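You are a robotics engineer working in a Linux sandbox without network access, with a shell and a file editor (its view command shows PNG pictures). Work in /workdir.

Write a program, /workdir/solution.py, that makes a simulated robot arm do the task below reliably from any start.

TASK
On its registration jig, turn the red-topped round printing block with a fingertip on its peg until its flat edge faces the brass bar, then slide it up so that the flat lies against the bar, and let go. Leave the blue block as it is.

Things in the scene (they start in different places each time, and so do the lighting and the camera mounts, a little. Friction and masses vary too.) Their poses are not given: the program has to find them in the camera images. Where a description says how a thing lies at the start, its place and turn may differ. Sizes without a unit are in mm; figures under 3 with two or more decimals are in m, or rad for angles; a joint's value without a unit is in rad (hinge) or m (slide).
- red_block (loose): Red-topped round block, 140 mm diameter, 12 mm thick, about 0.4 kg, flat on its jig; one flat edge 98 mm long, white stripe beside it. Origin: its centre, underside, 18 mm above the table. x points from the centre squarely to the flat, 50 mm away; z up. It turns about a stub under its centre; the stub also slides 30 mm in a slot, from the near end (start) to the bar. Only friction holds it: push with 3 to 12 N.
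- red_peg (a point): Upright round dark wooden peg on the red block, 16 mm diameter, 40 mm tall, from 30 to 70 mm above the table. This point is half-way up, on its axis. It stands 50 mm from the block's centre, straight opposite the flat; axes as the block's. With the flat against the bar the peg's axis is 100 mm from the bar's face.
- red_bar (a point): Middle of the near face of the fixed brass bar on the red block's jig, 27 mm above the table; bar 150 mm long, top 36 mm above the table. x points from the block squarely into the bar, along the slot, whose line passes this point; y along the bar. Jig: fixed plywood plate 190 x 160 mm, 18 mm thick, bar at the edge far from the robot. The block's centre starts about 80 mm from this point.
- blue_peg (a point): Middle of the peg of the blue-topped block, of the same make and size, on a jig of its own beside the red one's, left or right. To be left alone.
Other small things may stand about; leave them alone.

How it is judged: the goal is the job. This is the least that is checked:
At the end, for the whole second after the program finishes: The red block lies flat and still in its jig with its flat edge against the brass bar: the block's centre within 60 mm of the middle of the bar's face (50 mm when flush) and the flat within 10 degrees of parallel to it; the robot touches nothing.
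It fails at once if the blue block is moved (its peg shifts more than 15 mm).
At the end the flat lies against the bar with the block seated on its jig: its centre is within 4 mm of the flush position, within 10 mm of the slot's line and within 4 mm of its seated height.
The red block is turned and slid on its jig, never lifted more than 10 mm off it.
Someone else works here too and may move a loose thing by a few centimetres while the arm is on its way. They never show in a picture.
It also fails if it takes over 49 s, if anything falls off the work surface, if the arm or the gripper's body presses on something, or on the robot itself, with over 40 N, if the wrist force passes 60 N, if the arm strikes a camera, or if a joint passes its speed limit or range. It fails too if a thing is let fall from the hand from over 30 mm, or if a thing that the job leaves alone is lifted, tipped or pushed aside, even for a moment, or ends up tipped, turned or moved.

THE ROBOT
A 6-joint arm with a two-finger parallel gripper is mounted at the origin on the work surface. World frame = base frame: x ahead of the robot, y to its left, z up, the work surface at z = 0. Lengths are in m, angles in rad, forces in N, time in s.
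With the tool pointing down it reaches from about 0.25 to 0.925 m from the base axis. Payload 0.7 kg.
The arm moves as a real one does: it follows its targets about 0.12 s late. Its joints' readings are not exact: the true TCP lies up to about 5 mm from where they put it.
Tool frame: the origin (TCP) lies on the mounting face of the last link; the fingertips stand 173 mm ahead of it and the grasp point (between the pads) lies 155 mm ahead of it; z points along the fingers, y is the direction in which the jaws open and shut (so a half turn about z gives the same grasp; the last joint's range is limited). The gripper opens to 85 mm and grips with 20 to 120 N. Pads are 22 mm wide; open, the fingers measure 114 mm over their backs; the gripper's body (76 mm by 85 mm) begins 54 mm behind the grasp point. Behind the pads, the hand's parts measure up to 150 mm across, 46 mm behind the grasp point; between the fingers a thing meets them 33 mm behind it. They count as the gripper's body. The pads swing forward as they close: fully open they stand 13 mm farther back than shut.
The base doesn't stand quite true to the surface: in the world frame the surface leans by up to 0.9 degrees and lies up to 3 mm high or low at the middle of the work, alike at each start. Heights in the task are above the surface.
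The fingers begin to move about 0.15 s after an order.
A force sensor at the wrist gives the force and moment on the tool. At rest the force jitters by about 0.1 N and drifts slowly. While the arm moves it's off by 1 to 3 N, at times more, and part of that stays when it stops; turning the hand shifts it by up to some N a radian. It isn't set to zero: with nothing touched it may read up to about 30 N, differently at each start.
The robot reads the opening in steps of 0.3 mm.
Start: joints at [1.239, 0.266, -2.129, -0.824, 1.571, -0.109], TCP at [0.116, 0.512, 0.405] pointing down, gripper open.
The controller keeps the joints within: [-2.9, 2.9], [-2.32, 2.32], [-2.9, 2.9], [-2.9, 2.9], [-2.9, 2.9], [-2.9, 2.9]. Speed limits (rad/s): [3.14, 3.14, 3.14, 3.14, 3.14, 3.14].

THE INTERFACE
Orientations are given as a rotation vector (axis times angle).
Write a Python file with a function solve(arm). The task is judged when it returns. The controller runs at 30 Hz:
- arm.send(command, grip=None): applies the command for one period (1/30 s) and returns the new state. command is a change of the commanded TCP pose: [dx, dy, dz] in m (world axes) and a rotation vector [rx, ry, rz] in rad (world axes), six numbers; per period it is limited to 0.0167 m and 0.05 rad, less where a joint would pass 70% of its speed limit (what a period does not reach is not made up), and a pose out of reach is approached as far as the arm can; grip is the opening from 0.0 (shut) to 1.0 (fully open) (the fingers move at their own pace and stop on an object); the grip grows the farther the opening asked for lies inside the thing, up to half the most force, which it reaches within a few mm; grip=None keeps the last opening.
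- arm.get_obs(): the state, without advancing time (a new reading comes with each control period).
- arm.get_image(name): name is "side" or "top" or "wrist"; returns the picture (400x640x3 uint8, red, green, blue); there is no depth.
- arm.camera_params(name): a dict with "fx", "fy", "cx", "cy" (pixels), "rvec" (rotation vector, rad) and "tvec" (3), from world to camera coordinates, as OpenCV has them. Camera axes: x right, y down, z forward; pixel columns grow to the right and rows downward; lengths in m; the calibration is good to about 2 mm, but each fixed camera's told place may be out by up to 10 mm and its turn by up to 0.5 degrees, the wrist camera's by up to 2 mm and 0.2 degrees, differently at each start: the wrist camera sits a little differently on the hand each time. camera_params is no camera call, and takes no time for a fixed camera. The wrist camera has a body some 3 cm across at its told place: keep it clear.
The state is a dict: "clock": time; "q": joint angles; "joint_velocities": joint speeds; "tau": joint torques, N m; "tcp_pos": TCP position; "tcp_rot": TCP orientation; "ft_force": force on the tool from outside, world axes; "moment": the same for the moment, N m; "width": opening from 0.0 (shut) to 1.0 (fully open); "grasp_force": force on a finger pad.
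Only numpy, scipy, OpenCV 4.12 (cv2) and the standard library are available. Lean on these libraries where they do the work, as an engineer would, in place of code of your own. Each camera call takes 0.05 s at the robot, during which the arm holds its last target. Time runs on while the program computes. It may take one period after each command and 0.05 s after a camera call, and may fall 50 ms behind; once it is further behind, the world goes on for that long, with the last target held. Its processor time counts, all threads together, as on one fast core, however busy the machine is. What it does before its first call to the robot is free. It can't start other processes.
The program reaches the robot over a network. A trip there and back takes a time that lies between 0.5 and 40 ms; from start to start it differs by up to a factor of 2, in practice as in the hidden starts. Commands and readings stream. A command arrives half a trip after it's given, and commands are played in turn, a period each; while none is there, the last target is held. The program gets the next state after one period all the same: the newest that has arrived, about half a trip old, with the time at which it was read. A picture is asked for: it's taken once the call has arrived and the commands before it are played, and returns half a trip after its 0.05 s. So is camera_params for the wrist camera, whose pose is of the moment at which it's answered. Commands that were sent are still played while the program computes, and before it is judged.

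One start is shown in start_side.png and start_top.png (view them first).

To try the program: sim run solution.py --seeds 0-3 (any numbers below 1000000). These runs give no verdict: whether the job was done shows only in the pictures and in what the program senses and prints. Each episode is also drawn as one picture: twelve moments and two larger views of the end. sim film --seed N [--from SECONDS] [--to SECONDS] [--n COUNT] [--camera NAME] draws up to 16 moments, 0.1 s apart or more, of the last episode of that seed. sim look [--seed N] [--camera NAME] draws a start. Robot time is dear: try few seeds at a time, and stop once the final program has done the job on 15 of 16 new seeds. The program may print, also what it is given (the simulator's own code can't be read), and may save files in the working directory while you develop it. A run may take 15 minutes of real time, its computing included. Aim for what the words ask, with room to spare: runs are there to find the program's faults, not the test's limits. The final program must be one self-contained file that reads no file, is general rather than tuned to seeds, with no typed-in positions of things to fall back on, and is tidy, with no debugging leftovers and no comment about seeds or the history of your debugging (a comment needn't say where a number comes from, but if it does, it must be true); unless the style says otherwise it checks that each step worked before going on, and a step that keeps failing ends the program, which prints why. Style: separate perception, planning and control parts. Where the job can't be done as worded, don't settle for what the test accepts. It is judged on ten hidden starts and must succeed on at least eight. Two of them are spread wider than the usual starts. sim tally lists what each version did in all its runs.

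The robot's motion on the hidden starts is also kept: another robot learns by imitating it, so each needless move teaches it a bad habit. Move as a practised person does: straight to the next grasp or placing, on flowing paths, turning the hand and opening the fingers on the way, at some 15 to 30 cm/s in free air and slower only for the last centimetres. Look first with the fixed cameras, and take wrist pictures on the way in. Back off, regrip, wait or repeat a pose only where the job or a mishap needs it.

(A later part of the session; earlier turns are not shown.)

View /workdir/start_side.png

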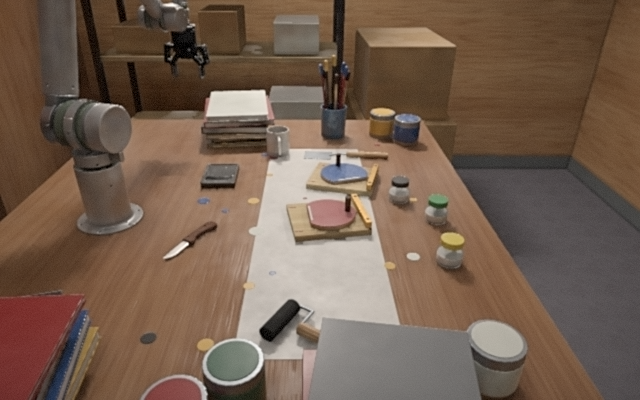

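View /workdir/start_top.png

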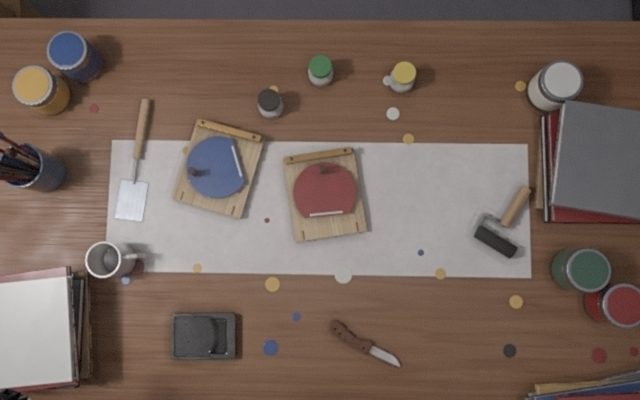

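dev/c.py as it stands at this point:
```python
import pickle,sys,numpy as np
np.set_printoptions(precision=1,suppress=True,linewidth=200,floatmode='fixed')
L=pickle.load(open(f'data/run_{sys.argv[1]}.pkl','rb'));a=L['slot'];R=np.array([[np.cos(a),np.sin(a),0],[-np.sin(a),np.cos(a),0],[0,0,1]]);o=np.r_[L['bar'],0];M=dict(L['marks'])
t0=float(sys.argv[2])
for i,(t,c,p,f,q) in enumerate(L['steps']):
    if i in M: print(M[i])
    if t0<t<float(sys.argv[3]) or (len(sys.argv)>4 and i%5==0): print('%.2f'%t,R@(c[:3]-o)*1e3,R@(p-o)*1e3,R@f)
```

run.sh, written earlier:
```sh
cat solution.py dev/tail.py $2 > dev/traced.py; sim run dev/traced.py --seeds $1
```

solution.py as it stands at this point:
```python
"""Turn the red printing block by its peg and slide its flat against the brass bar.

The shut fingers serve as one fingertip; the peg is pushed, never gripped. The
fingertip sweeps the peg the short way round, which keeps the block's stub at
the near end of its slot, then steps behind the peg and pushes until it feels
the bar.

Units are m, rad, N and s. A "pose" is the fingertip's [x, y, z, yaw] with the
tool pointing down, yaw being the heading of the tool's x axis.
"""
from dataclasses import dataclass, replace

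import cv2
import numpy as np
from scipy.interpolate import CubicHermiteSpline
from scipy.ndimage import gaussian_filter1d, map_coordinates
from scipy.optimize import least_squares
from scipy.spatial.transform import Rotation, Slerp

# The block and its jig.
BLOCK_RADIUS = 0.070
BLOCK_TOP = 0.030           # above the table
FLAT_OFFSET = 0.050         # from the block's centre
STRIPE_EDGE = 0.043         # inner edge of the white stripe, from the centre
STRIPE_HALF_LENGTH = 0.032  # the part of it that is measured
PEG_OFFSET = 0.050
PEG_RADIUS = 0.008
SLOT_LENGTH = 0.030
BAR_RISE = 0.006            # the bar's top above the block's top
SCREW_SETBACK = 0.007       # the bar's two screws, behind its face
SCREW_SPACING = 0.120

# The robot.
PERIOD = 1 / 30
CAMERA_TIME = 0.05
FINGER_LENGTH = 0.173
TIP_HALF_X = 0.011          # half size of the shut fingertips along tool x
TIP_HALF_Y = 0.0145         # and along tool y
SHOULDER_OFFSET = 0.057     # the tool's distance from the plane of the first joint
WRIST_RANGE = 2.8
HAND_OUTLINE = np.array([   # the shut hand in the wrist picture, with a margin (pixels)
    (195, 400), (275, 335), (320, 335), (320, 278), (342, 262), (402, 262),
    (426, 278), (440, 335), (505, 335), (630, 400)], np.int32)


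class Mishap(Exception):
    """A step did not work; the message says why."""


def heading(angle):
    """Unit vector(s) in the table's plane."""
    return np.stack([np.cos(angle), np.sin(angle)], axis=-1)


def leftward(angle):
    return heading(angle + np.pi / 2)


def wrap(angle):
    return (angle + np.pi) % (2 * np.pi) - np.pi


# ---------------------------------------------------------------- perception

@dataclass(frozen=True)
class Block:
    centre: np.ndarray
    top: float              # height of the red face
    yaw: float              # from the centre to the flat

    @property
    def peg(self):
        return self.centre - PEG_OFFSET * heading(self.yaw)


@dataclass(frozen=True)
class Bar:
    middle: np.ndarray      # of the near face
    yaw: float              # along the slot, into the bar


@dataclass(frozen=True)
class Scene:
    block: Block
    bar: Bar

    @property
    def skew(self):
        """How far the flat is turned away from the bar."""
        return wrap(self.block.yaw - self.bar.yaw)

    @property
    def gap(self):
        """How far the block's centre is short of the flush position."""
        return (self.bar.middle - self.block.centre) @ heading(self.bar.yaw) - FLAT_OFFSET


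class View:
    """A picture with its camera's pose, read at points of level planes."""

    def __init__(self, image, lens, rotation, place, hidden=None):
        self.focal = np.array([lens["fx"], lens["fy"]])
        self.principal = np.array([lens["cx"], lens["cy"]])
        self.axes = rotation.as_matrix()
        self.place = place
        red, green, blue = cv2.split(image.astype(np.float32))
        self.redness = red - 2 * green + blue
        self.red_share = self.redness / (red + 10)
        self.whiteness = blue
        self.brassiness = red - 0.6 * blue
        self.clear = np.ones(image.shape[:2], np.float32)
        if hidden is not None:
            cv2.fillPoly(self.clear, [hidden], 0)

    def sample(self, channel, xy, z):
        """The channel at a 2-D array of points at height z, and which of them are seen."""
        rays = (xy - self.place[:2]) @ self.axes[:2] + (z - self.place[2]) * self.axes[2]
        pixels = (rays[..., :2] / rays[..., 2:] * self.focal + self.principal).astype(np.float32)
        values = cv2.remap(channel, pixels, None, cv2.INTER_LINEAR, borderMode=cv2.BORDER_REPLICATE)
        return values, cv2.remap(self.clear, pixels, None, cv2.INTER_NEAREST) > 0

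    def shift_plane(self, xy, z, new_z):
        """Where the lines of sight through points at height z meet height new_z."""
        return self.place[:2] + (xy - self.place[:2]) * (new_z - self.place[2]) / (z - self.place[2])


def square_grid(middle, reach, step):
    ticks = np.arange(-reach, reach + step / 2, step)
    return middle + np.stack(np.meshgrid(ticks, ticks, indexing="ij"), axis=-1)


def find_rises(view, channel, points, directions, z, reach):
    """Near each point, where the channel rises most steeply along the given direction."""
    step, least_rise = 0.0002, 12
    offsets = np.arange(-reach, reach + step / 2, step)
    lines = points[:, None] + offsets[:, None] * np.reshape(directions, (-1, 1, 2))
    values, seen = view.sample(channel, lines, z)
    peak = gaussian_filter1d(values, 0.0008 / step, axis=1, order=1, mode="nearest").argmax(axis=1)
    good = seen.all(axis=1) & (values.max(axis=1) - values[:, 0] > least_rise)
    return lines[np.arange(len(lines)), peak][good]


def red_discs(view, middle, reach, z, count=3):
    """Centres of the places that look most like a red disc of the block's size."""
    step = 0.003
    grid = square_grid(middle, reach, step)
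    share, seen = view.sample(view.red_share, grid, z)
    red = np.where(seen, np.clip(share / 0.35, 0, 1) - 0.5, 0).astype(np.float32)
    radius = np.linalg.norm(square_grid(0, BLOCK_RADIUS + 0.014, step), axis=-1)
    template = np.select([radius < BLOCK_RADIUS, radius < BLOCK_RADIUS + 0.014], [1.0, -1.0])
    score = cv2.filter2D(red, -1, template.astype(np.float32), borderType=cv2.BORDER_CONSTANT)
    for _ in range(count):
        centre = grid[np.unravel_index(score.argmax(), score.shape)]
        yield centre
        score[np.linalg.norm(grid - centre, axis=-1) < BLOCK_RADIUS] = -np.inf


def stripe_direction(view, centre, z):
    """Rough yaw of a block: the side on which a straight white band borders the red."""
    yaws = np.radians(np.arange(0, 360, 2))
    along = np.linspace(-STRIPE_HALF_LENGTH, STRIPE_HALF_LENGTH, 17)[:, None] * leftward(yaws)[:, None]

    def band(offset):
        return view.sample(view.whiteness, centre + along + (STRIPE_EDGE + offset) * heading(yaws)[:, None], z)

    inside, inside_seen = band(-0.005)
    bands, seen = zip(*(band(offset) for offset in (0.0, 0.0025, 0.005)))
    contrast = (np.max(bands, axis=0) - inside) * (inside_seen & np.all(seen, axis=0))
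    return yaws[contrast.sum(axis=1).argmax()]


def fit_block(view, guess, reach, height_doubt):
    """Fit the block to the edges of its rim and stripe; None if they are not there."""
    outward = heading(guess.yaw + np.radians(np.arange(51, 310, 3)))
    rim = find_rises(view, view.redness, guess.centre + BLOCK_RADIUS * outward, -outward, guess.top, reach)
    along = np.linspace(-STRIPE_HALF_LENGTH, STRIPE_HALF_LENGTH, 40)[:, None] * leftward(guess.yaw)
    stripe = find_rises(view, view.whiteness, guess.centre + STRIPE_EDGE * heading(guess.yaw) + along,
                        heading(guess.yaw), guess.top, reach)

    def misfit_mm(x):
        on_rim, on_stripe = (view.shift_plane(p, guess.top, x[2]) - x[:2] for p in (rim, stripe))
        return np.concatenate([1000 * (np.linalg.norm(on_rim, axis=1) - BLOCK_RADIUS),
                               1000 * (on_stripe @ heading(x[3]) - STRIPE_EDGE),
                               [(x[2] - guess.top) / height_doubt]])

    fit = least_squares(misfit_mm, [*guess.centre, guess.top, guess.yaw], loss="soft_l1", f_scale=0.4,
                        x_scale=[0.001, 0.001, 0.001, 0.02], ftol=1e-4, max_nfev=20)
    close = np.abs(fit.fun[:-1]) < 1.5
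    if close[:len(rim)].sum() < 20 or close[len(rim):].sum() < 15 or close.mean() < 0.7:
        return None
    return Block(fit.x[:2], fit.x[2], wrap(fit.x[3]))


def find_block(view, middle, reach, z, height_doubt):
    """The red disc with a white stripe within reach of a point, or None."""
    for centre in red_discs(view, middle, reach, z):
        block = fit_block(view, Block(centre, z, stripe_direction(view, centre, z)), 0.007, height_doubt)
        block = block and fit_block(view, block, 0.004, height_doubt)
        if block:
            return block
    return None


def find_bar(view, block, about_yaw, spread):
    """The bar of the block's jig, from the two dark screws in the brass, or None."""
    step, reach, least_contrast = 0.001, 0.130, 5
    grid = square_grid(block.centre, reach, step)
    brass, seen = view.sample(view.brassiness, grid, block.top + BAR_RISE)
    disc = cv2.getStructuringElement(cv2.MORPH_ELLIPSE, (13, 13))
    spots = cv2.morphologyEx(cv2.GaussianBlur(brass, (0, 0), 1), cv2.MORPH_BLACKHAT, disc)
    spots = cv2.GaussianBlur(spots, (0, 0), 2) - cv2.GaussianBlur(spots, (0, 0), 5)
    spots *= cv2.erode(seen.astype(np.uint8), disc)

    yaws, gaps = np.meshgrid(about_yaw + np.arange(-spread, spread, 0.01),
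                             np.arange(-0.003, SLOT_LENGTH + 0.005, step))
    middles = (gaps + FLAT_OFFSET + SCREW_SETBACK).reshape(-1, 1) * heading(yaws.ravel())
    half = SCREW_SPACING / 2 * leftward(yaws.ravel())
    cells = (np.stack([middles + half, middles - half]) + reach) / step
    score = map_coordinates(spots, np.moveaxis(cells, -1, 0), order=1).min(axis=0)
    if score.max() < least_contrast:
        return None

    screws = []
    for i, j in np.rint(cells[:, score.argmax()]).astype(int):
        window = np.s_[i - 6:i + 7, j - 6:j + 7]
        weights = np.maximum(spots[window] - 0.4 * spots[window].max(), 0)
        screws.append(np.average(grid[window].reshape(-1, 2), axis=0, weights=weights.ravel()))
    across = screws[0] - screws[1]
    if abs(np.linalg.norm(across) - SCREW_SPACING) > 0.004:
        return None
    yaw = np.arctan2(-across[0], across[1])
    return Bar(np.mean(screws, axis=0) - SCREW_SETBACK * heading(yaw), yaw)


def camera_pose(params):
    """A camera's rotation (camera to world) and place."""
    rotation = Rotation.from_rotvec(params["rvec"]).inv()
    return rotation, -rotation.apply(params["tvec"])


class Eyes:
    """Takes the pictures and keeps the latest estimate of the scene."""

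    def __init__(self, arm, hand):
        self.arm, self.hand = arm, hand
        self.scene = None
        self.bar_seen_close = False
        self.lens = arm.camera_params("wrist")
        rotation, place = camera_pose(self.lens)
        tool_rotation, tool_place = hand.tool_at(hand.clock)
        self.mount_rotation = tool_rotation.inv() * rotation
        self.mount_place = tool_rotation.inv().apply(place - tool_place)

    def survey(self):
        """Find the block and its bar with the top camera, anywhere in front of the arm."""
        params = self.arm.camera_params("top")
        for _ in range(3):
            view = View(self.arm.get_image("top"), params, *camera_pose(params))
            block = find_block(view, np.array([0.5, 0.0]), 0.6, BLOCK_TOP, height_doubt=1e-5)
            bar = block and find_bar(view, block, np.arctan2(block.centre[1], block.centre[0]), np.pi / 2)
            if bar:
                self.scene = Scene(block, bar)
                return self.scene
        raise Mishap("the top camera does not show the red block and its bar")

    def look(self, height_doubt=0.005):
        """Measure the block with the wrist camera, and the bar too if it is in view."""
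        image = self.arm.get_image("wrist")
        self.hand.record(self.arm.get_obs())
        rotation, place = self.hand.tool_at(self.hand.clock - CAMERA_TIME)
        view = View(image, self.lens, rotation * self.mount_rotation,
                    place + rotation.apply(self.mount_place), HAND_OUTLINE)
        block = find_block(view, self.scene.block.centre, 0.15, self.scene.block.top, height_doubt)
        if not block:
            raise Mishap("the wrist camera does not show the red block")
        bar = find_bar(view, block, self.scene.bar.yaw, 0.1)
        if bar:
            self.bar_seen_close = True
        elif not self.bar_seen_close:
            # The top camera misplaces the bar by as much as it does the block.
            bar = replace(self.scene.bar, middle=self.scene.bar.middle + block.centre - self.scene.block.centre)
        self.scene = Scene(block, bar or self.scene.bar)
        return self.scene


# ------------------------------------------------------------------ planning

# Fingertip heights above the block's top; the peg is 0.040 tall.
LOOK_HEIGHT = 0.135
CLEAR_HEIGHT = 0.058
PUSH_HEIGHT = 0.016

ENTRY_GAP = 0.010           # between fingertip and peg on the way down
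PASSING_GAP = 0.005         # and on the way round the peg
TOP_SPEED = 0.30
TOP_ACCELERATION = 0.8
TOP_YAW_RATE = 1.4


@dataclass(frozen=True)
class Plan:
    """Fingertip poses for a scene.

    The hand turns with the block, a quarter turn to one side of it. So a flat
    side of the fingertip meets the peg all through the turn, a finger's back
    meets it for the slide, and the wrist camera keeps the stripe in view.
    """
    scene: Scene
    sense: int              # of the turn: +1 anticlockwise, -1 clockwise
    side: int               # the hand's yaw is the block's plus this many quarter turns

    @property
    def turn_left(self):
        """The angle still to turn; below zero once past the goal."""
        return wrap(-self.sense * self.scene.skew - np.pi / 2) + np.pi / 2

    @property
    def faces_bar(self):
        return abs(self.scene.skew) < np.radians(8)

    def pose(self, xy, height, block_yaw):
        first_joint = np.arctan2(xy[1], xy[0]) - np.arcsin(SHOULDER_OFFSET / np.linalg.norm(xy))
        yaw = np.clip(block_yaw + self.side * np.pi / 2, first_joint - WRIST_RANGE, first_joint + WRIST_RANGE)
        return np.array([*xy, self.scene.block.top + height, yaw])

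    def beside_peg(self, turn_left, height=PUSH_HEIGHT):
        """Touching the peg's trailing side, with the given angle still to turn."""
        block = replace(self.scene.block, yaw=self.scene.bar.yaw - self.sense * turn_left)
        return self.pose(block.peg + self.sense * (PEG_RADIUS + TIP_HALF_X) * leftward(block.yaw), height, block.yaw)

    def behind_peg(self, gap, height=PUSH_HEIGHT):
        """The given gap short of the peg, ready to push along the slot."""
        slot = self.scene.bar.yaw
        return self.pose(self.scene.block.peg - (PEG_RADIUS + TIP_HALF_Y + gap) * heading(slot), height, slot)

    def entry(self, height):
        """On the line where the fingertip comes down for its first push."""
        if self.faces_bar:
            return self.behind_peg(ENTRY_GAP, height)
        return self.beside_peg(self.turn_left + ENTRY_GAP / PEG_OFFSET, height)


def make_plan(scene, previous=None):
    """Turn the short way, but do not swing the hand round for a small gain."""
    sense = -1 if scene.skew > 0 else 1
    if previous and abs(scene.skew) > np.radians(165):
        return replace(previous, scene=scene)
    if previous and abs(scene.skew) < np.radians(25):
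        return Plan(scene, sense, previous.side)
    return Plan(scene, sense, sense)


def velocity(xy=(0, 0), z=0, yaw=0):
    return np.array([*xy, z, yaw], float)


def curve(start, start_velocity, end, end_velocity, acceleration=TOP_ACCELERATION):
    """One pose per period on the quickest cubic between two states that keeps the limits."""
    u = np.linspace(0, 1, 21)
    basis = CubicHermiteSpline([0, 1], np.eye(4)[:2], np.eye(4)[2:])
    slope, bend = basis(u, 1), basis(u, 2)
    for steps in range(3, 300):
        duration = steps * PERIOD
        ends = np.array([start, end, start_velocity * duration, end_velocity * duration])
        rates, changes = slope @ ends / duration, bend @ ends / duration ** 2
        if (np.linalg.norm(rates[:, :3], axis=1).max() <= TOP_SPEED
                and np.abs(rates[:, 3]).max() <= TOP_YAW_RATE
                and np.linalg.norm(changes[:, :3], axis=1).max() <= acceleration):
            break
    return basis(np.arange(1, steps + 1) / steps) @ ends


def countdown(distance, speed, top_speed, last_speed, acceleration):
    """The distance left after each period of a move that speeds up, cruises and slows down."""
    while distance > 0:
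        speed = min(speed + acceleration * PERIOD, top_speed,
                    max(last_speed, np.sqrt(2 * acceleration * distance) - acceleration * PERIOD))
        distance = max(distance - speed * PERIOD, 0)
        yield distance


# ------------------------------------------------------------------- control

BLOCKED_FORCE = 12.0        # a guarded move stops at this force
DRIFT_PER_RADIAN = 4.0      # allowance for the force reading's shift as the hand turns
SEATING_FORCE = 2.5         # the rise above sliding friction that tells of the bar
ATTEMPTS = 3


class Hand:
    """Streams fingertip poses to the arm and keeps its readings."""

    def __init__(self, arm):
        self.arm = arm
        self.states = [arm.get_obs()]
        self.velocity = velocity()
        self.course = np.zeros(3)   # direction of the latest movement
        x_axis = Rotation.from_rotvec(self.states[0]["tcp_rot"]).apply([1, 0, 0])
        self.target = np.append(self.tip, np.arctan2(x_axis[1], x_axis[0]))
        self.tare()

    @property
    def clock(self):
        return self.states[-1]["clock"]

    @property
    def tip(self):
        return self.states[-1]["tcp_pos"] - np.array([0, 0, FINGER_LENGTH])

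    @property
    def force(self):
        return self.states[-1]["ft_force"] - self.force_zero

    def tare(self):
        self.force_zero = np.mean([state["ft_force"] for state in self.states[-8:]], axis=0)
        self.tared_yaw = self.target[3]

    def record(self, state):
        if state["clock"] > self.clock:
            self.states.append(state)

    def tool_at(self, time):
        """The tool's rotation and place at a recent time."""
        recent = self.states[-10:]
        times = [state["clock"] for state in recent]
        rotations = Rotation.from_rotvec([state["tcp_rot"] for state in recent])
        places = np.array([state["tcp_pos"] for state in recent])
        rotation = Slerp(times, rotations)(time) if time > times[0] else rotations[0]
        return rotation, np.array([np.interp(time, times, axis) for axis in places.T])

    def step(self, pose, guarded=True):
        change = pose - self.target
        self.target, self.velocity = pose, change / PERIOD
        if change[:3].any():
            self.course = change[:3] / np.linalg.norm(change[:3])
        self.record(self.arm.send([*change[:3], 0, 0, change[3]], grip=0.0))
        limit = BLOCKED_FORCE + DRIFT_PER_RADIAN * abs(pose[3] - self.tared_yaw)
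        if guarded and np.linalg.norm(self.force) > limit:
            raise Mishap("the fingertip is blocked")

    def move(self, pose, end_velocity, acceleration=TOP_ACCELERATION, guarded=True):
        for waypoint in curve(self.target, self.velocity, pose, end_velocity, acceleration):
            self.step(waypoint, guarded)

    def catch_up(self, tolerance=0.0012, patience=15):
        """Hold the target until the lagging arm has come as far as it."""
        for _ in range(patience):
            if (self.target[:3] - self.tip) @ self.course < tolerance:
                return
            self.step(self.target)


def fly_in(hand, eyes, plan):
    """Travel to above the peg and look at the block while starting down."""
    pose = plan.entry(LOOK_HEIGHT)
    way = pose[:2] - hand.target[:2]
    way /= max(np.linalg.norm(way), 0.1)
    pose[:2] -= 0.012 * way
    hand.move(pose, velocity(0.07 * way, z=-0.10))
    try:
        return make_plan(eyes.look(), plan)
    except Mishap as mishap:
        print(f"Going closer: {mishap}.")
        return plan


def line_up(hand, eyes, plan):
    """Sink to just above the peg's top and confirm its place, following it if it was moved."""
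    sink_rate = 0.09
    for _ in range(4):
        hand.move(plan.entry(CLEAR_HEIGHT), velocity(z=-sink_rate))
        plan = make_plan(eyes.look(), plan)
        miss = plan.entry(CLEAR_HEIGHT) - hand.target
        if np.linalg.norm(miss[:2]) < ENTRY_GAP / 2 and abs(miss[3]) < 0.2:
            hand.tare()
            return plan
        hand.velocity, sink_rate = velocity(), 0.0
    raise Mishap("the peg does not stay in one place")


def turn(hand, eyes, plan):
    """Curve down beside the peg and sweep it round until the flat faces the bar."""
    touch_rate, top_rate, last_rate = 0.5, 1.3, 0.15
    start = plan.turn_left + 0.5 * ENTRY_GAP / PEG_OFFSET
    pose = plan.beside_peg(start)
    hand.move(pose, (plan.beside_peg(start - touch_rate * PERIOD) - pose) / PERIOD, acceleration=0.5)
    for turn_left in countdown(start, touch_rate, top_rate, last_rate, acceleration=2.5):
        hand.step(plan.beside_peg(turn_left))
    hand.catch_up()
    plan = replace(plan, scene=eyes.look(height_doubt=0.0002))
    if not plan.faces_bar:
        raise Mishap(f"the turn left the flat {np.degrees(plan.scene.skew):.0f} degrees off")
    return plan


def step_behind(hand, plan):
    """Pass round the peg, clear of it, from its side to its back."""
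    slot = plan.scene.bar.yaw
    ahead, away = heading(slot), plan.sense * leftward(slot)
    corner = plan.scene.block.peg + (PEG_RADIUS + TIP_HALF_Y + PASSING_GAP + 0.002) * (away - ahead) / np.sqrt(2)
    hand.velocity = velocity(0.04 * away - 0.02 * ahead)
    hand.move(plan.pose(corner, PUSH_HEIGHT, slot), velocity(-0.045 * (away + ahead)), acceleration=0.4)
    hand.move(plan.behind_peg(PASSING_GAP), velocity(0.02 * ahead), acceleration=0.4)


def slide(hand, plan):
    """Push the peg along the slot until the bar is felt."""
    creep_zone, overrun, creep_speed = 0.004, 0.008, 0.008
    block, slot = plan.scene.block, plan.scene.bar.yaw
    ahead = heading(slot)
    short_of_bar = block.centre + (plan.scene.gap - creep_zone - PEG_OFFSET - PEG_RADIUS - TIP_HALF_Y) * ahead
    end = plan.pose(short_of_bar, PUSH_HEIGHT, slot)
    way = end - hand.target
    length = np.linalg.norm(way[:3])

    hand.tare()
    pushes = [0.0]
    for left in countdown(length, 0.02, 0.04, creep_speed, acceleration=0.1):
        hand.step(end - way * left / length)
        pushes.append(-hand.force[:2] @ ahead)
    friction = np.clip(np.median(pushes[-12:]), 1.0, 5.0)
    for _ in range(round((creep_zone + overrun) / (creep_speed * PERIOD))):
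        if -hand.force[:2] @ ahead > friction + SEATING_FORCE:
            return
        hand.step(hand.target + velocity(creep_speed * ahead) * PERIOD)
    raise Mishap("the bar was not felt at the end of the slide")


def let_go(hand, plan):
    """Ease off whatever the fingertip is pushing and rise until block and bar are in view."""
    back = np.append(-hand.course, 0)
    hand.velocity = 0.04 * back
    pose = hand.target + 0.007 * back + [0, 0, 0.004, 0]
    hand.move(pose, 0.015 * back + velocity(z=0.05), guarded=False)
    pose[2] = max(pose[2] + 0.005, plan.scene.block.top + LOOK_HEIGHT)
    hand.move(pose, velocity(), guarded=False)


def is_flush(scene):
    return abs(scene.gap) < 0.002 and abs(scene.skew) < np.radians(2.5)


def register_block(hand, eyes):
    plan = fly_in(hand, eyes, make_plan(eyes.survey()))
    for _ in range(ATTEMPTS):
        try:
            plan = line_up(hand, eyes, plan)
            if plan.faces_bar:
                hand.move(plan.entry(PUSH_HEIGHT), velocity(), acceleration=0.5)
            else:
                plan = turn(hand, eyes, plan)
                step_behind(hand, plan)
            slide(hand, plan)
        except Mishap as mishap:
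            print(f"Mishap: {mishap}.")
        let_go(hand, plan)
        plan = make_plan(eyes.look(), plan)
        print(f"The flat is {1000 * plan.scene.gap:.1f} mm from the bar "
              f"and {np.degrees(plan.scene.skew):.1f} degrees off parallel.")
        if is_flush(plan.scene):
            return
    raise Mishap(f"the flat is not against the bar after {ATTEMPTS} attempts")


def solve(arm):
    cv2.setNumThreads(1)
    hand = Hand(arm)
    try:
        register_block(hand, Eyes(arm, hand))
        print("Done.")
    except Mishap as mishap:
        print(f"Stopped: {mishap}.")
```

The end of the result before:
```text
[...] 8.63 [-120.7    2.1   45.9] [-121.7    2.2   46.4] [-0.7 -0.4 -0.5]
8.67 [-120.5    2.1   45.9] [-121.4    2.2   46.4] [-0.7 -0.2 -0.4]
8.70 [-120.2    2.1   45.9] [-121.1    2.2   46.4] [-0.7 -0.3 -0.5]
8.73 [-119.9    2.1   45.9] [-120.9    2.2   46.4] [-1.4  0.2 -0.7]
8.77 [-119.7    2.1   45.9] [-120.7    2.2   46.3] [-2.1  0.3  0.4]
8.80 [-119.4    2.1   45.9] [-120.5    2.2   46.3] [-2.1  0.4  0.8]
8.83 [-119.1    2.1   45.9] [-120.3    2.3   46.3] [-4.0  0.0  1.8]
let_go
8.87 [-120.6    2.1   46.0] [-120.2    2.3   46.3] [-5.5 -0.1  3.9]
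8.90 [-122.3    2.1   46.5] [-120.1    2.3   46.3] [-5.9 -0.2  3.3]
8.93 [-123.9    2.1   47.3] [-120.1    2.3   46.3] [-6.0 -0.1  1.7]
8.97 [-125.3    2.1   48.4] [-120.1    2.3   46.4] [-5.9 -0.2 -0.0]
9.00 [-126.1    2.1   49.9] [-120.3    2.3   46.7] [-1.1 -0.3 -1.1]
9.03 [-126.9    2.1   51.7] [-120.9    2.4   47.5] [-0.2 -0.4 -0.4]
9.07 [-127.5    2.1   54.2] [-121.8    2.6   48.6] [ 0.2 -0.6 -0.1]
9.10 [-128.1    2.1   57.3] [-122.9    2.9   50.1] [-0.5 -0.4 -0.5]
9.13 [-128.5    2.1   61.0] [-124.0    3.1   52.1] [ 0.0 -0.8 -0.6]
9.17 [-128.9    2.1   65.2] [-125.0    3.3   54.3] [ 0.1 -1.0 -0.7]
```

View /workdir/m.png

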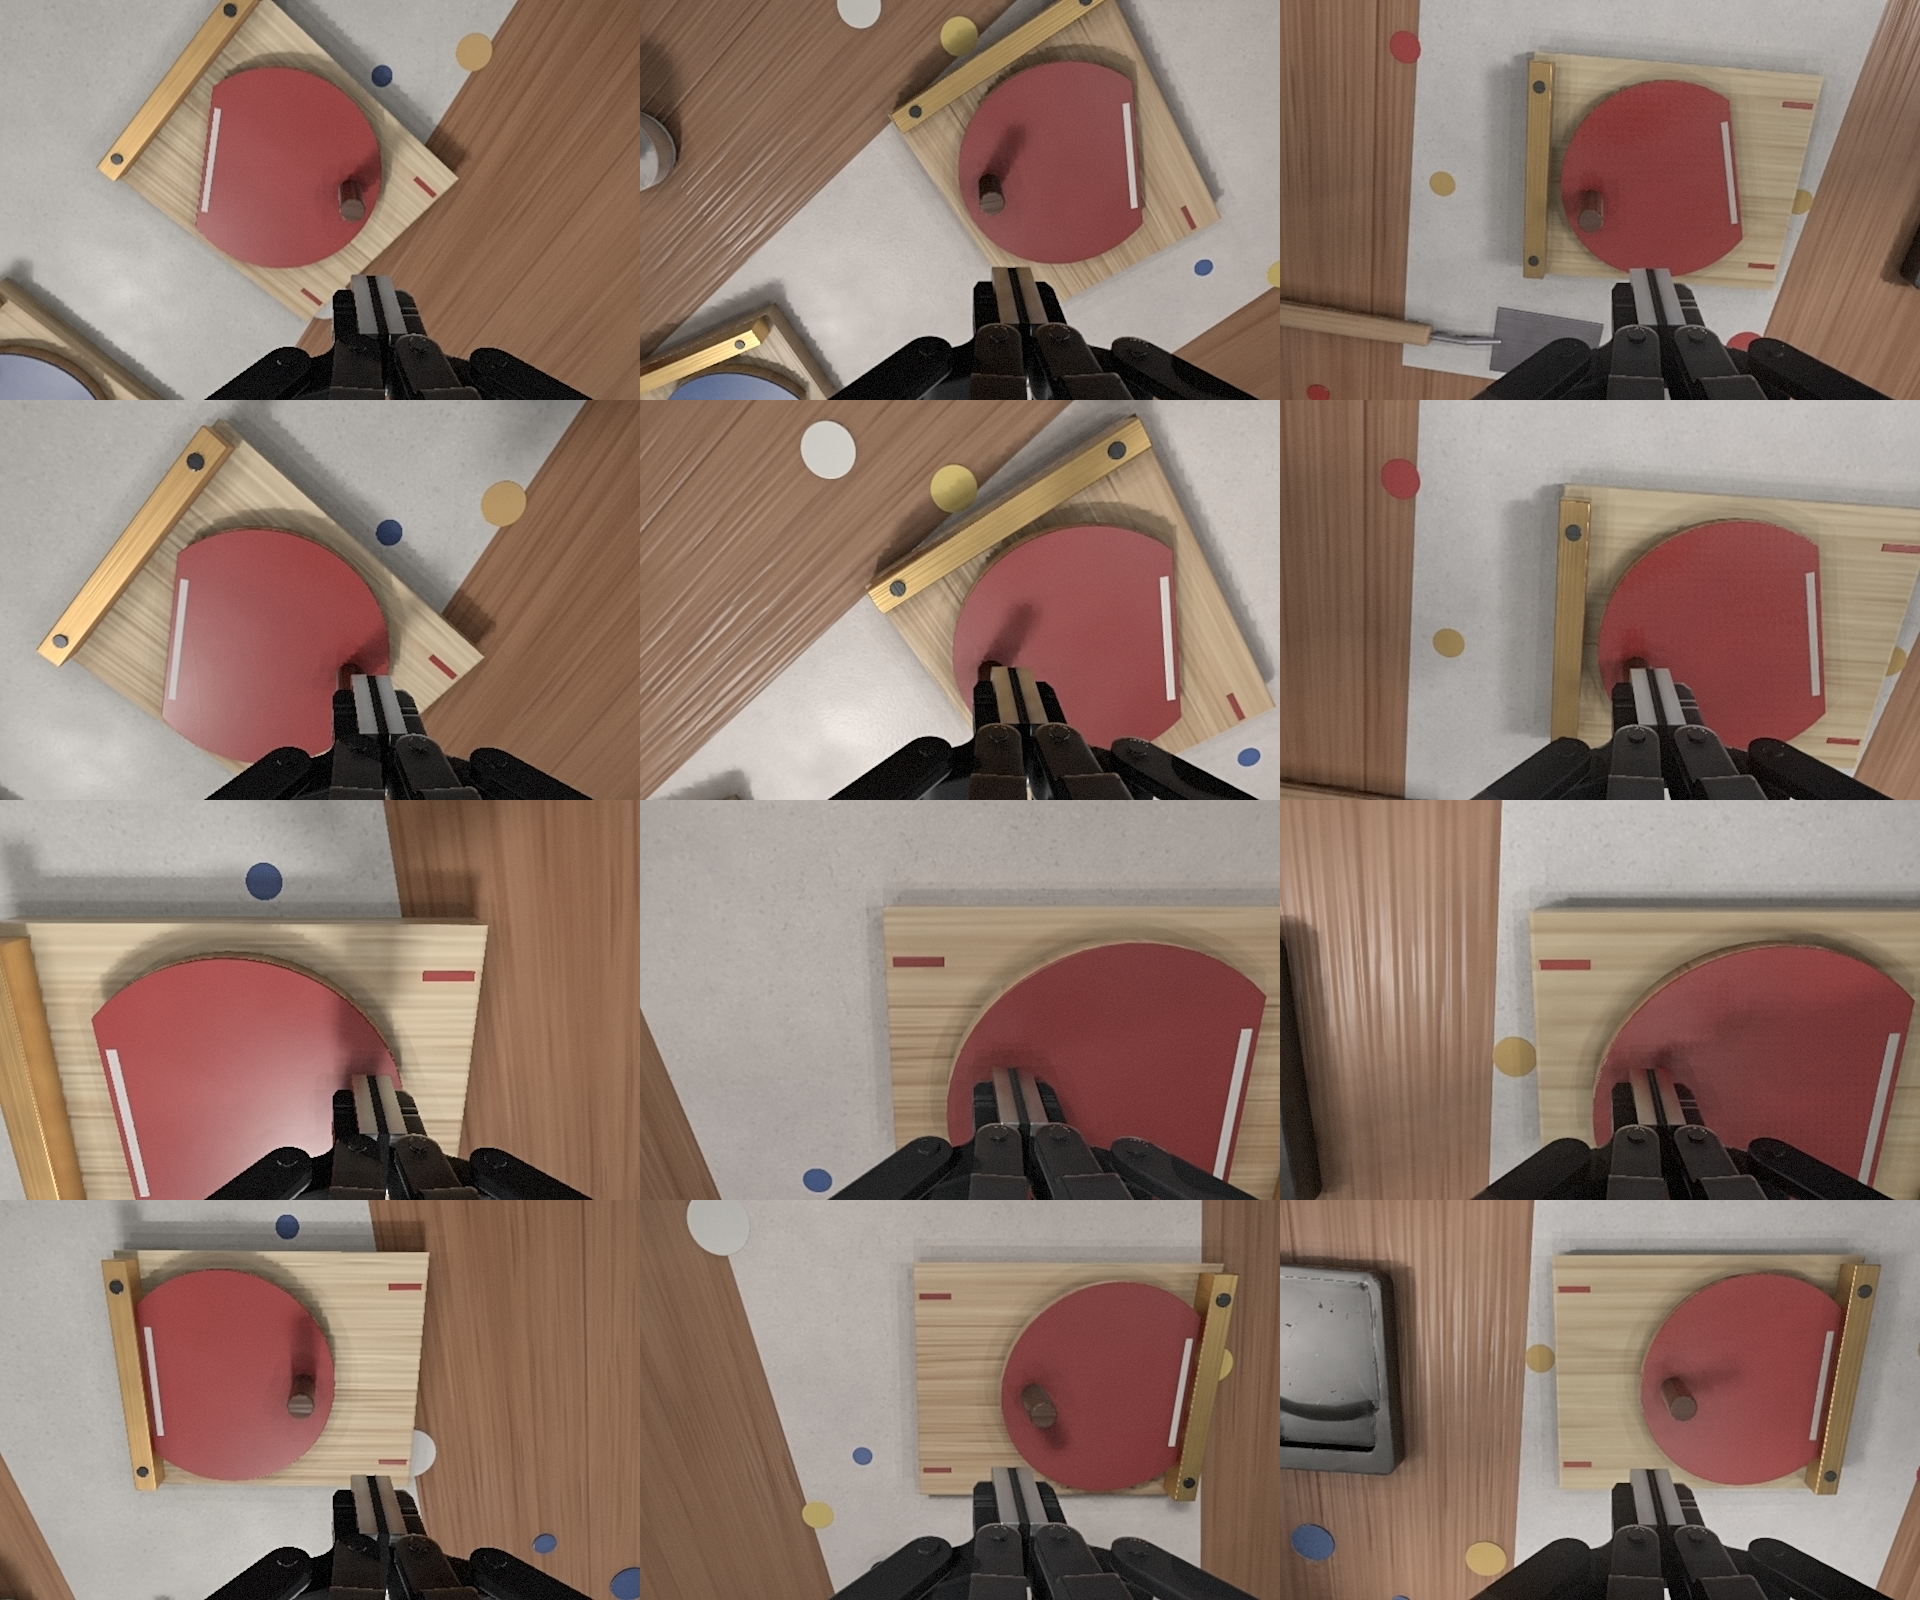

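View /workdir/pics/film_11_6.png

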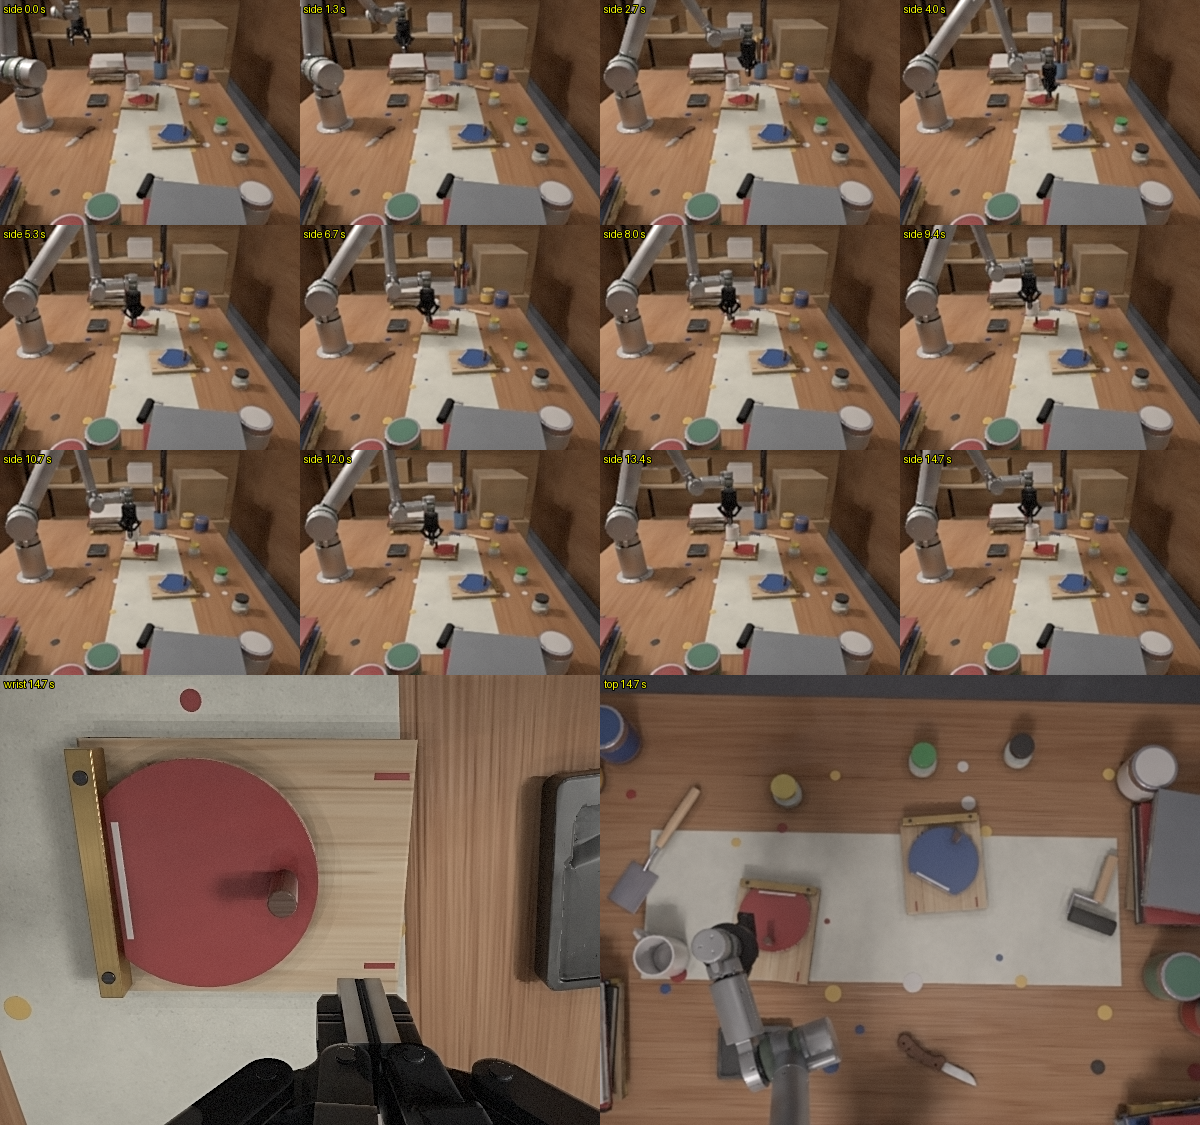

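```bash
cd /workdir; python3 - <<'E'
s=open('solution.py').read()
def rep(a,b):
    global s
    assert s.count(a)==1,a
    s=s.replace(a,b)
def between(a,b,new):
    global s
    i=s.index(a);j=s.index(b,i);s=s[:i]+new+s[j:]
between("BAR_RISE =","SCREW_SPACING",'''SCREW_SETBACK = 0.0075      # the bar's two screw heads, behind its face
SCREW_RISE = 0.007          # and above the block's top
''')
rep("BAR_RISE","SCREW_RISE")
rep('''(195, 400), (275, 335), (320, 335), (320, 278), (342, 262), (402, 262),
    (426, 278), (440, 335), (505, 335), (630, 400)''','''(185, 400), (272, 332), (320, 332), (320, 274), (340, 258), (402, 258),
    (426, 274), (440, 332), (505, 332), (635, 400)''')
rep("        self.bar_seen_close = False\n","        self.bar_doubt = 0.025      # how far the next picture may disagree about the bar's place\n")
between("        if bar:\n            self.bar_seen_close","        return self.scene\n\n\n# ---",'''        if not bar:
            # A small apparent shift of the block is camera error, which shifts the bar alike.
            shift = np.clip(block.centre - self.scene.block.centre, -self.bar_doubt, self.bar_doubt)
            bar = replace(self.scene.bar, middle=self.scene.bar.middle + shift)
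        self.scene, self.bar_doubt = Scene(block, bar), 0.003
''')
rep('''    def entry(self''','''    @property
    def seated(self):
        """Where the fingertip is when it holds the flat against the bar."""
        stand_off = FLAT_OFFSET + PEG_OFFSET + PEG_RADIUS + TIP_HALF_Y
        return self.scene.bar.middle - stand_off * heading(self.scene.bar.yaw)

    def entry(self''')
rep("ATTEMPTS = 3\n",'''CREEP_SPEED = 0.008
CREEP_ZONE = 0.004          # the last stretch before the bar, taken at creep speed
ATTEMPTS = 3
''')
between("def slide(","def let_go",'''def slide(hand, plan):
    """Push the peg along the slot to just short of the bar, steering out what skew is left.

    Returns the force that the sliding block puts on the fingertip.
    """
    steer_step = 0.015 * PERIOD
    ahead, left = heading(plan.scene.bar.yaw), leftward(plan.scene.bar.yaw)
    touch = plan.behind_peg(0)[:2] @ ahead
    end = plan.seated @ ahead - CREEP_ZONE
    lane, touching = hand.target[:2] @ left, False
    hand.tare()
    drags = [np.zeros(2)]
    for to_go in countdown(end - hand.target[:2] @ ahead, 0.02, 0.04, CREEP_SPEED, acceleration=0.1):
        if not touching and hand.tip[:2] @ ahead > touch:
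            # From here on friction makes the peg follow the fingertip sideways.
            lane, touching = hand.tip[:2] @ left + PEG_OFFSET * np.sin(plan.scene.skew), True
        across = hand.target[:2] @ left
        across += np.clip(lane - across, -steer_step, steer_step)
        hand.step(np.append((end - to_go) * ahead + across * left, hand.target[2:]))
        drags.append(hand.force[:2])
    return np.median(drags[-10:], axis=0)


def seat(hand, plan, drag):
    """Creep on until the bar is felt; if one corner lands first, yield sideways so it squares up."""
    ahead, left = heading(plan.scene.bar.yaw), leftward(plan.scene.bar.yaw)
    for _ in range(round(3.0 / PERIOD)):
        contact = hand.force[:2] - drag
        push, side = -contact @ ahead, contact @ left
        if push > SEATING_FORCE and abs(side) < 0.15 * push:
            return
        if (hand.target[:2] - plan.seated) @ ahead > 2 * CREEP_ZONE:
            raise Mishap("the bar was not felt at the end of the slide")
        forward = np.interp(push / SEATING_FORCE, [0.8, 1.4, 2.6], [1, 0, -1])
        sideways = np.clip(side / 2, -0.7, 0.7) if push > SEATING_FORCE / 2 else 0
        hand.step(hand.target + velocity(forward * ahead + sideways * left) * CREEP_SPEED * PERIOD)
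    raise Mishap("the flat does not settle squarely on the bar")


''')
rep("            slide(hand, plan)\n","            seat(hand, plan, drag=slide(hand, plan))\n")
rep('''    back = np.append(-hand.course, 0)
''','''    at_bar = np.linalg.norm(hand.target[:2] - plan.seated) < 3 * CREEP_ZONE
    back = velocity(-heading(plan.scene.bar.yaw)) if at_bar else np.append(-hand.course, 0)
''')
rep("abs(scene.gap) < 0.002 and abs(scene.skew) < np.radians(2.5)","abs(scene.gap) < 0.0015 and abs(scene.skew) < np.radians(1.8)")
open('solution.py','w').write(s)
E
sed -i "s/'slide',/'slide','seat',/" dev/tail.py
cat > dev/f_jam.py <<'E'

# fault: turn ends 4 degrees further short and the slide is not told
_t=turn;_bp=Plan.beside_peg
Plan.beside_peg=lambda self,a,height=PUSH_HEIGHT:_bp(self,max(a,0)+np.radians(3)*max(0,1-a),height)
def turn(h,e,p):
    p=_t(h,e,p);return replace(p,scene=Scene(replace(p.scene.block,yaw=p.scene.bar.yaw),p.scene.bar))
E
sh dev/run.sh 6-8; sh dev/run.sh 1 dev/f_jam.py; python3 dev/c.py 12338 8.7 11.5
```

```text
seed 6: ran (11.87 s)
  peaks (forces smoothed over 0.04 s; joint_speed as a share of its limit): {'wrist_N': 9.46, 'joint_speed': 0.44}
  printed:
     0.00 survey c=[473.9 212.2] top=30.0 yaw=131.3 bar=-5.49 skew=136.78 gap=29.6 lat=-0.6
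     2.53 look c=[479.4 215. ] top=32.2 yaw=131.5 bar=-5.42 skew=136.87 gap=29.8 lat=-0.1
     3.10 look c=[478.8 216.2] top=31.9 yaw=131.3 bar=-5.44 skew=136.77 gap=29.9 lat=-0.1
     6.33 look c=[475.8 217.4] top=32.0 yaw=-1.9 bar=-5.44(old) skew=3.58 gap=29.9 lat=-0.1
    10.57 look c=[505.4 213.9] top=32.0 yaw=-5.3 bar=-5.22 skew=-0.08 gap=0.1 lat=0.7
    The flat is 0.1 mm from the bar and -0.1 degrees off parallel.
    Done.
    fly_in@0.1:2.8N line_up@2.6:2.0N turn@3.1:4.9N step_behind@6.4:4.4N slide@7.3:2.3N seat@8.4:9.9N let_go@9.5:8.3N q6max 2.05
    log 11474
seed 7: ran (15.5 s)
  peaks (forces smoothed over 0.04 s; joint_speed as a share of its limit): {'wrist_N': 10.14, 'joint_speed': 0.41}
  printed:
     0.00 survey c=[ 629.  -142.7] top=30.0 yaw=176.1 bar=2.22 skew=173.88 gap=28.8 lat=0.0
     4.09 look c=[ 629. -140.] top=32.6 yaw=176.2 bar=2.22(old) skew=174.00 gap=28.8 lat=0.0
     4.65 look c=[ 629.  -139.4] top=32.7 yaw=176.1 bar=2.22(old) skew=173.86 gap=28.8 lat=0.0
    Mishap: the wrist camera does not show the red block.
     9.51 look c=[ 626.6 -140.2] top=30.8 yaw=3.4 bar=2.41 skew=1.02 gap=30.0 lat=1.0
    The flat is 30.0 mm from the bar and 1.0 degrees off parallel.
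    10.34 look c=[ 627. -140.] top=29.8 yaw=3.8 bar=2.41(old) skew=1.39 gap=30.0 lat=1.0
    14.20 look c=[ 657.2 -139.1] top=30.7 yaw=2.5 bar=2.48 skew=0.00 gap=-0.4 lat=0.9
    The flat is -0.4 mm from the bar and 0.0 degrees off parallel.
    Done.
    fly_in@0.1:2.5N line_up@4.1:1.9N turn@4.7:3.8N let_go@8.4:3.1N line_up@9.5:3.0N slide@10.9:1.1N seat@12.1:8.6N let_go@13.1:9.9N q6max 1.96
    log 12475
seed 8: ran (12.83 s)
  peaks (forces smoothed over 0.04 s; joint_speed as a share of its limit): {'wrist_N': 11.24, 'joint_speed': 0.43}
  printed:
     0.00 survey c=[510.5 136.2] top=30.0 yaw=-163.7 bar=12.76 skew=-176.46 gap=28.7 lat=-0.5
     3.19 look c=[508.6 141.4] top=31.0 yaw=-163.6 bar=13.47 skew=-177.07 gap=29.3 lat=0.4
     3.78 look c=[508.9 142.1] top=31.7 yaw=-163.7 bar=13.47(old) skew=-177.14 gap=29.3 lat=0.4
     7.54 look c=[508.9 142.1] top=31.7 yaw=12.1 bar=13.47(old) skew=-1.34 gap=29.3 lat=0.4
    11.53 look c=[539.  148.1] top=31.9 yaw=13.5 bar=13.74 skew=-0.23 gap=-0.2 lat=-0.4
    The flat is -0.2 mm from the bar and -0.2 degrees off parallel.
    Done.
    fly_in@0.1:6.1N line_up@3.2:5.8N turn@3.8:5.8N step_behind@7.6:6.0N slide@8.5:1.2N seat@9.5:10.4N let_go@10.4:11.5N q6max 1.65
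    log 11963
seed 6 drawn, picture: /workdir/pics/film_14_6.png
seed 7 drawn, picture: /workdir/pics/film_14_7.png
seed 8 drawn, picture: /workdir/pics/film_14_8.png
3 run
seed 1: ran (12.52 s)
  peaks (forces smoothed over 0.04 s; joint_speed as a share of its limit): {'wrist_N': 6.96, 'joint_speed': 0.41}
  printed:
     0.00 survey c=[483.3 146. ] top=30.0 yaw=167.9 bar=11.48 skew=156.45 gap=28.9 lat=-0.1
     2.66 look c=[490.1 136.9] top=32.4 yaw=167.9 bar=12.00 skew=155.91 gap=29.4 lat=-0.0
     3.22 look c=[490.1 137.4] top=32.4 yaw=167.8 bar=12.00(old) skew=155.79 gap=29.4 lat=-0.0
     6.68 look c=[488.9 138. ] top=32.3 yaw=17.4 bar=12.00(old) skew=5.45 gap=29.4 lat=-0.0
    11.22 look c=[519.5 143. ] top=30.6 yaw=12.0 bar=11.99 skew=0.03 gap=0.1 lat=-0.2
    The flat is 0.1 mm from the bar and 0.0 degrees off parallel.
    Done.
    fly_in@0.1:3.2N line_up@2.7:1.6N turn@3.2:5.5N step_behind@6.7:6.0N slide@7.7:1.6N seat@8.7:7.6N let_go@10.1:5.5N q6max 1.53
    log 12338
seed 1 drawn, picture: /workdir/pics/film_15_1.png
1 run
fly_in
line_up
turn
step_behind
slide
seat
8.72 [-127.7    1.3   48.3] [-128.7    1.3   48.7] [-0.6  0.1 -0.8]
8.75 [-127.4    1.3   48.3] [-128.4    1.3   48.7] [-0.4  0.0 -0.7]
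8.78 [-127.2    1.3   48.3] [-128.1    1.3   48.7] [-0.4  0.1 -0.8]
8.82 [-126.9    1.3   48.3] [-127.9    1.3   48.7] [-0.6 -0.1 -0.7]
8.85 [-126.6    1.3   48.3] [-127.6    1.3   48.7] [-0.5 -0.0 -0.7]
8.88 [-126.4    1.3   48.3] [-127.3    1.3   48.7] [-0.6 -0.0 -0.7]
8.92 [-126.1    1.3   48.3] [-127.0    1.3   48.7] [-0.8  0.2 -0.8]
8.95 [-125.8    1.3   48.3] [-126.8    1.3   48.7] [-0.6  0.1 -0.9]
8.98 [-125.6    1.3   48.3] [-126.5    1.3   48.8] [-0.6  0.1 -0.8]
9.02 [-125.3    1.3   48.3] [-126.2    1.3   48.8] [-0.6 -0.0 -1.0]
9.05 [-125.0    1.3   48.3] [-126.0    1.3   48.8] [-0.3  0.0 -0.9]
9.08 [-124.8    1.3   48.3] [-125.7    1.3   48.8] [-0.5 -0.1 -0.8]
9.12 [-124.5    1.3   48.3] [-125.4    1.3   48.8] [-0.5 -0.1 -0.7]
9.15 [-124.2    1.3   48.3] [-125.1    1.3   48.8] [-0.5  0.0 -0.5]
9.18 [-124.0    1.3   48.3] [-125.0    1.4   48.7] [-1.9  0.5  0.3]
9.22 [-123.7    1.3   48.3] [-124.8    1.4   48.7] [-3.0  0.8  1.9]
9.25 [-123.5    1.4   48.3] [-124.7    1.4   48.6] [-4.0  1.2  3.1]
9.28 [-123.5    1.5   48.3] [-124.5    1.5   48.6] [-5.0  1.7  4.2]
9.32 [-123.6    1.7   48.3] [-124.4    1.6   48.6] [-5.7  2.0  4.6]
9.35 [-123.8    1.9   48.3] [-124.2    1.7   48.6] [-5.1  1.7  3.4]
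9.38 [-123.9    2.1   48.3] [-124.2    1.8   48.7] [-4.4  1.4  2.1]
9.42 [-123.9    2.3   48.3] [-124.1    1.9   48.7] [-3.2  1.3  1.1]
9.45 [-123.8    2.4   48.3] [-124.0    2.0   48.7] [-2.6  1.0  0.3]
9.48 [-123.6    2.5   48.3] [-124.0    2.2   48.7] [-2.1  0.9 -0.3]
9.52 [-123.3    2.6   48.3] [-123.9    2.3   48.8] [-2.2  0.9 -0.6]
9.55 [-123.1    2.7   48.3] [-123.8    2.4   48.8] [-2.4  1.2 -0.3]
9.58 [-122.8    2.8   48.3] [-123.7    2.6   48.8] [-3.0  1.4 -0.1]
9.62 [-122.6    3.0   48.3] [-123.5    2.7   48.7] [-3.5  1.5  0.2]
9.65 [-122.5    3.2   48.3] [-123.4    2.8   48.7] [-3.7  1.5  0.3]
9.68 [-122.5    3.4   48.3] [-123.2    3.0   48.7] [-3.7  1.6  0.4]
9.72 [-122.5    3.6   48.3] [-123.0    3.1   48.7] [-3.5  1.6  0.3]
9.75 [-122.4    3.7   48.3] [-122.8    3.3   48.8] [-3.4  1.6  0.3]
9.78 [-122.3    3.9   48.3] [-122.7    3.4   48.8] [-3.2  1.3  0.1]
9.82 [-122.2    4.1   48.3] [-122.5    3.6   48.9] [-2.9  1.3 -0.0]
9.85 [-122.0    4.2   48.3] [-122.4    3.7   48.9] [-3.0  1.3 -0.2]
9.88 [-121.8    4.4   48.3] [-122.3    3.9   48.9] [-2.8  1.2 -0.3]
9.92 [-121.6    4.5   48.3] [-122.1    4.1   48.9] [-3.0  1.3 -0.5]
9.95 [-121.5    4.7   48.3] [-122.0    4.2   48.9] [-2.9  1.3 -0.6]
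9.98 [-121.3    4.8   48.3] [-121.8    4.4   48.9] [-2.9  1.5 -0.5]
10.02 [-121.1    5.0   48.3] [-121.7    4.5   48.9] [-3.2  1.6 -0.4]
10.05 [-121.0    5.2   48.3] [-121.5    4.7   48.9] [-3.2  1.6  0.0]
10.08 [-120.9    5.4   48.3] [-121.4    4.8   48.8] [-4.2  0.4  0.2]
let_go
10.12 [-122.4    5.4   48.4] [-121.4    4.9   48.8] [-4.9 -1.1  0.3]
10.15 [-124.1    5.4   48.9] [-121.4    5.0   48.7] [-5.1 -1.9  0.7]
10.18 [-125.7    5.4   49.7] [-121.4    5.0   48.7] [-5.1 -1.9  0.8]
10.22 [-127.0    5.4   50.8] [-121.4    5.0   48.8] [-4.8 -2.0  0.1]
10.25 [-127.9    5.4   52.3] [-121.6    5.1   49.1] [-0.3 -0.1 -1.4]
10.28 [-128.6    5.4   54.1] [-122.2    5.1   50.0] [ 1.1 -0.6 -0.1]
10.32 [-129.3    5.4   56.6] [-123.2    5.1   51.2] [ 0.9 -0.6 -0.1]
10.35 [-129.8    5.4   59.7] [-124.4    5.2   52.6] [ 0.4 -0.4 -0.4]
10.38 [-130.3    5.4   63.4] [-125.5    5.2   54.7] [ 0.6 -0.2 -0.0]
10.42 [-130.6    5.4   67.6] [-126.6    5.3   56.9] [ 0.0  0.0 -0.6]
10.45 [-130.9    5.4   72.2] [-127.6    5.3   59.4] [0.1 0.1 0.3]
10.48 [-131.1    5.4   77.2] [-128.3    5.3   62.6] [ 0.7 -0.4 -0.6]
10.52 [-131.2    5.4   82.5] [-128.8    5.4   66.3] [ 0.2 -0.9 -1.0]
10.55 [-131.2    5.4   88.0] [-129.3    5.4   70.6] [ 0.1 -0.7 -1.0]
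10.58 [-131.2    5.4   93.8] [-129.8    5.4   75.2] [ 0.7  0.5 -0.6]
10.62 [-131.1    5.4   99.7] [-130.5    5.4   79.9] [ 1.1 -0.3 -0.9]
10.65 [-131.0    5.4  105.7] [-131.4    5.5   84.9] [ 0.1 -0.2 -0.9]
10.68 [-130.8    5.4  111.8] [-132.0    5.5   90.1] [-0.8 -0.7 -0.1]
10.72 [-130.6    5.4  117.8] [-132.2    5.5   95.7] [-0.5 -0.2  0.0]
10.75 [-130.3    5.4  123.7] [-132.2    5.5  101.6] [ 0.2  0.5 -1.0]
10.78 [-130.1    5.4  129.5] [-132.1    5.5  107.7] [ 0.6  1.5 -0.6]
10.82 [-129.8    5.4  135.1] [-131.8    5.5  113.7] [-0.6  1.2 -0.2]
10.85 [-129.5    5.4  140.4] [-131.6    5.5  119.7] [-0.4  1.2  0.7]
10.88 [-129.3    5.4  145.4] [-131.4    5.5  125.6] [-0.2 -0.0 -0.3]
10.92 [-129.0    5.4  150.1] [-131.2    5.5  131.4] [0.8 0.5 0.7]
10.95 [-128.7    5.4  154.3] [-130.9    5.5  136.9] [0.8 0.7 1.1]
10.98 [-128.5    5.4  158.0] [-130.7    5.5  142.1] [ 0.4 -0.3  0.8]
11.02 [-128.3    5.4  161.2] [-130.4    5.4  147.1] [-0.2 -0.1  0.4]
11.05 [-128.1    5.4  163.8] [-130.2    5.4  151.6] [-0.5  0.2  1.1]
11.08 [-128.0    5.4  165.7] [-130.0    5.4  155.7] [-0.8  0.0  1.3]
11.12 [-127.9    5.4  166.9] [-129.8    5.4  159.3] [ 0.5 -0.1  0.6]
11.15 [-127.9    5.4  167.3] [-129.6    5.4  162.3] [ 0.5 -0.1  0.0]
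```

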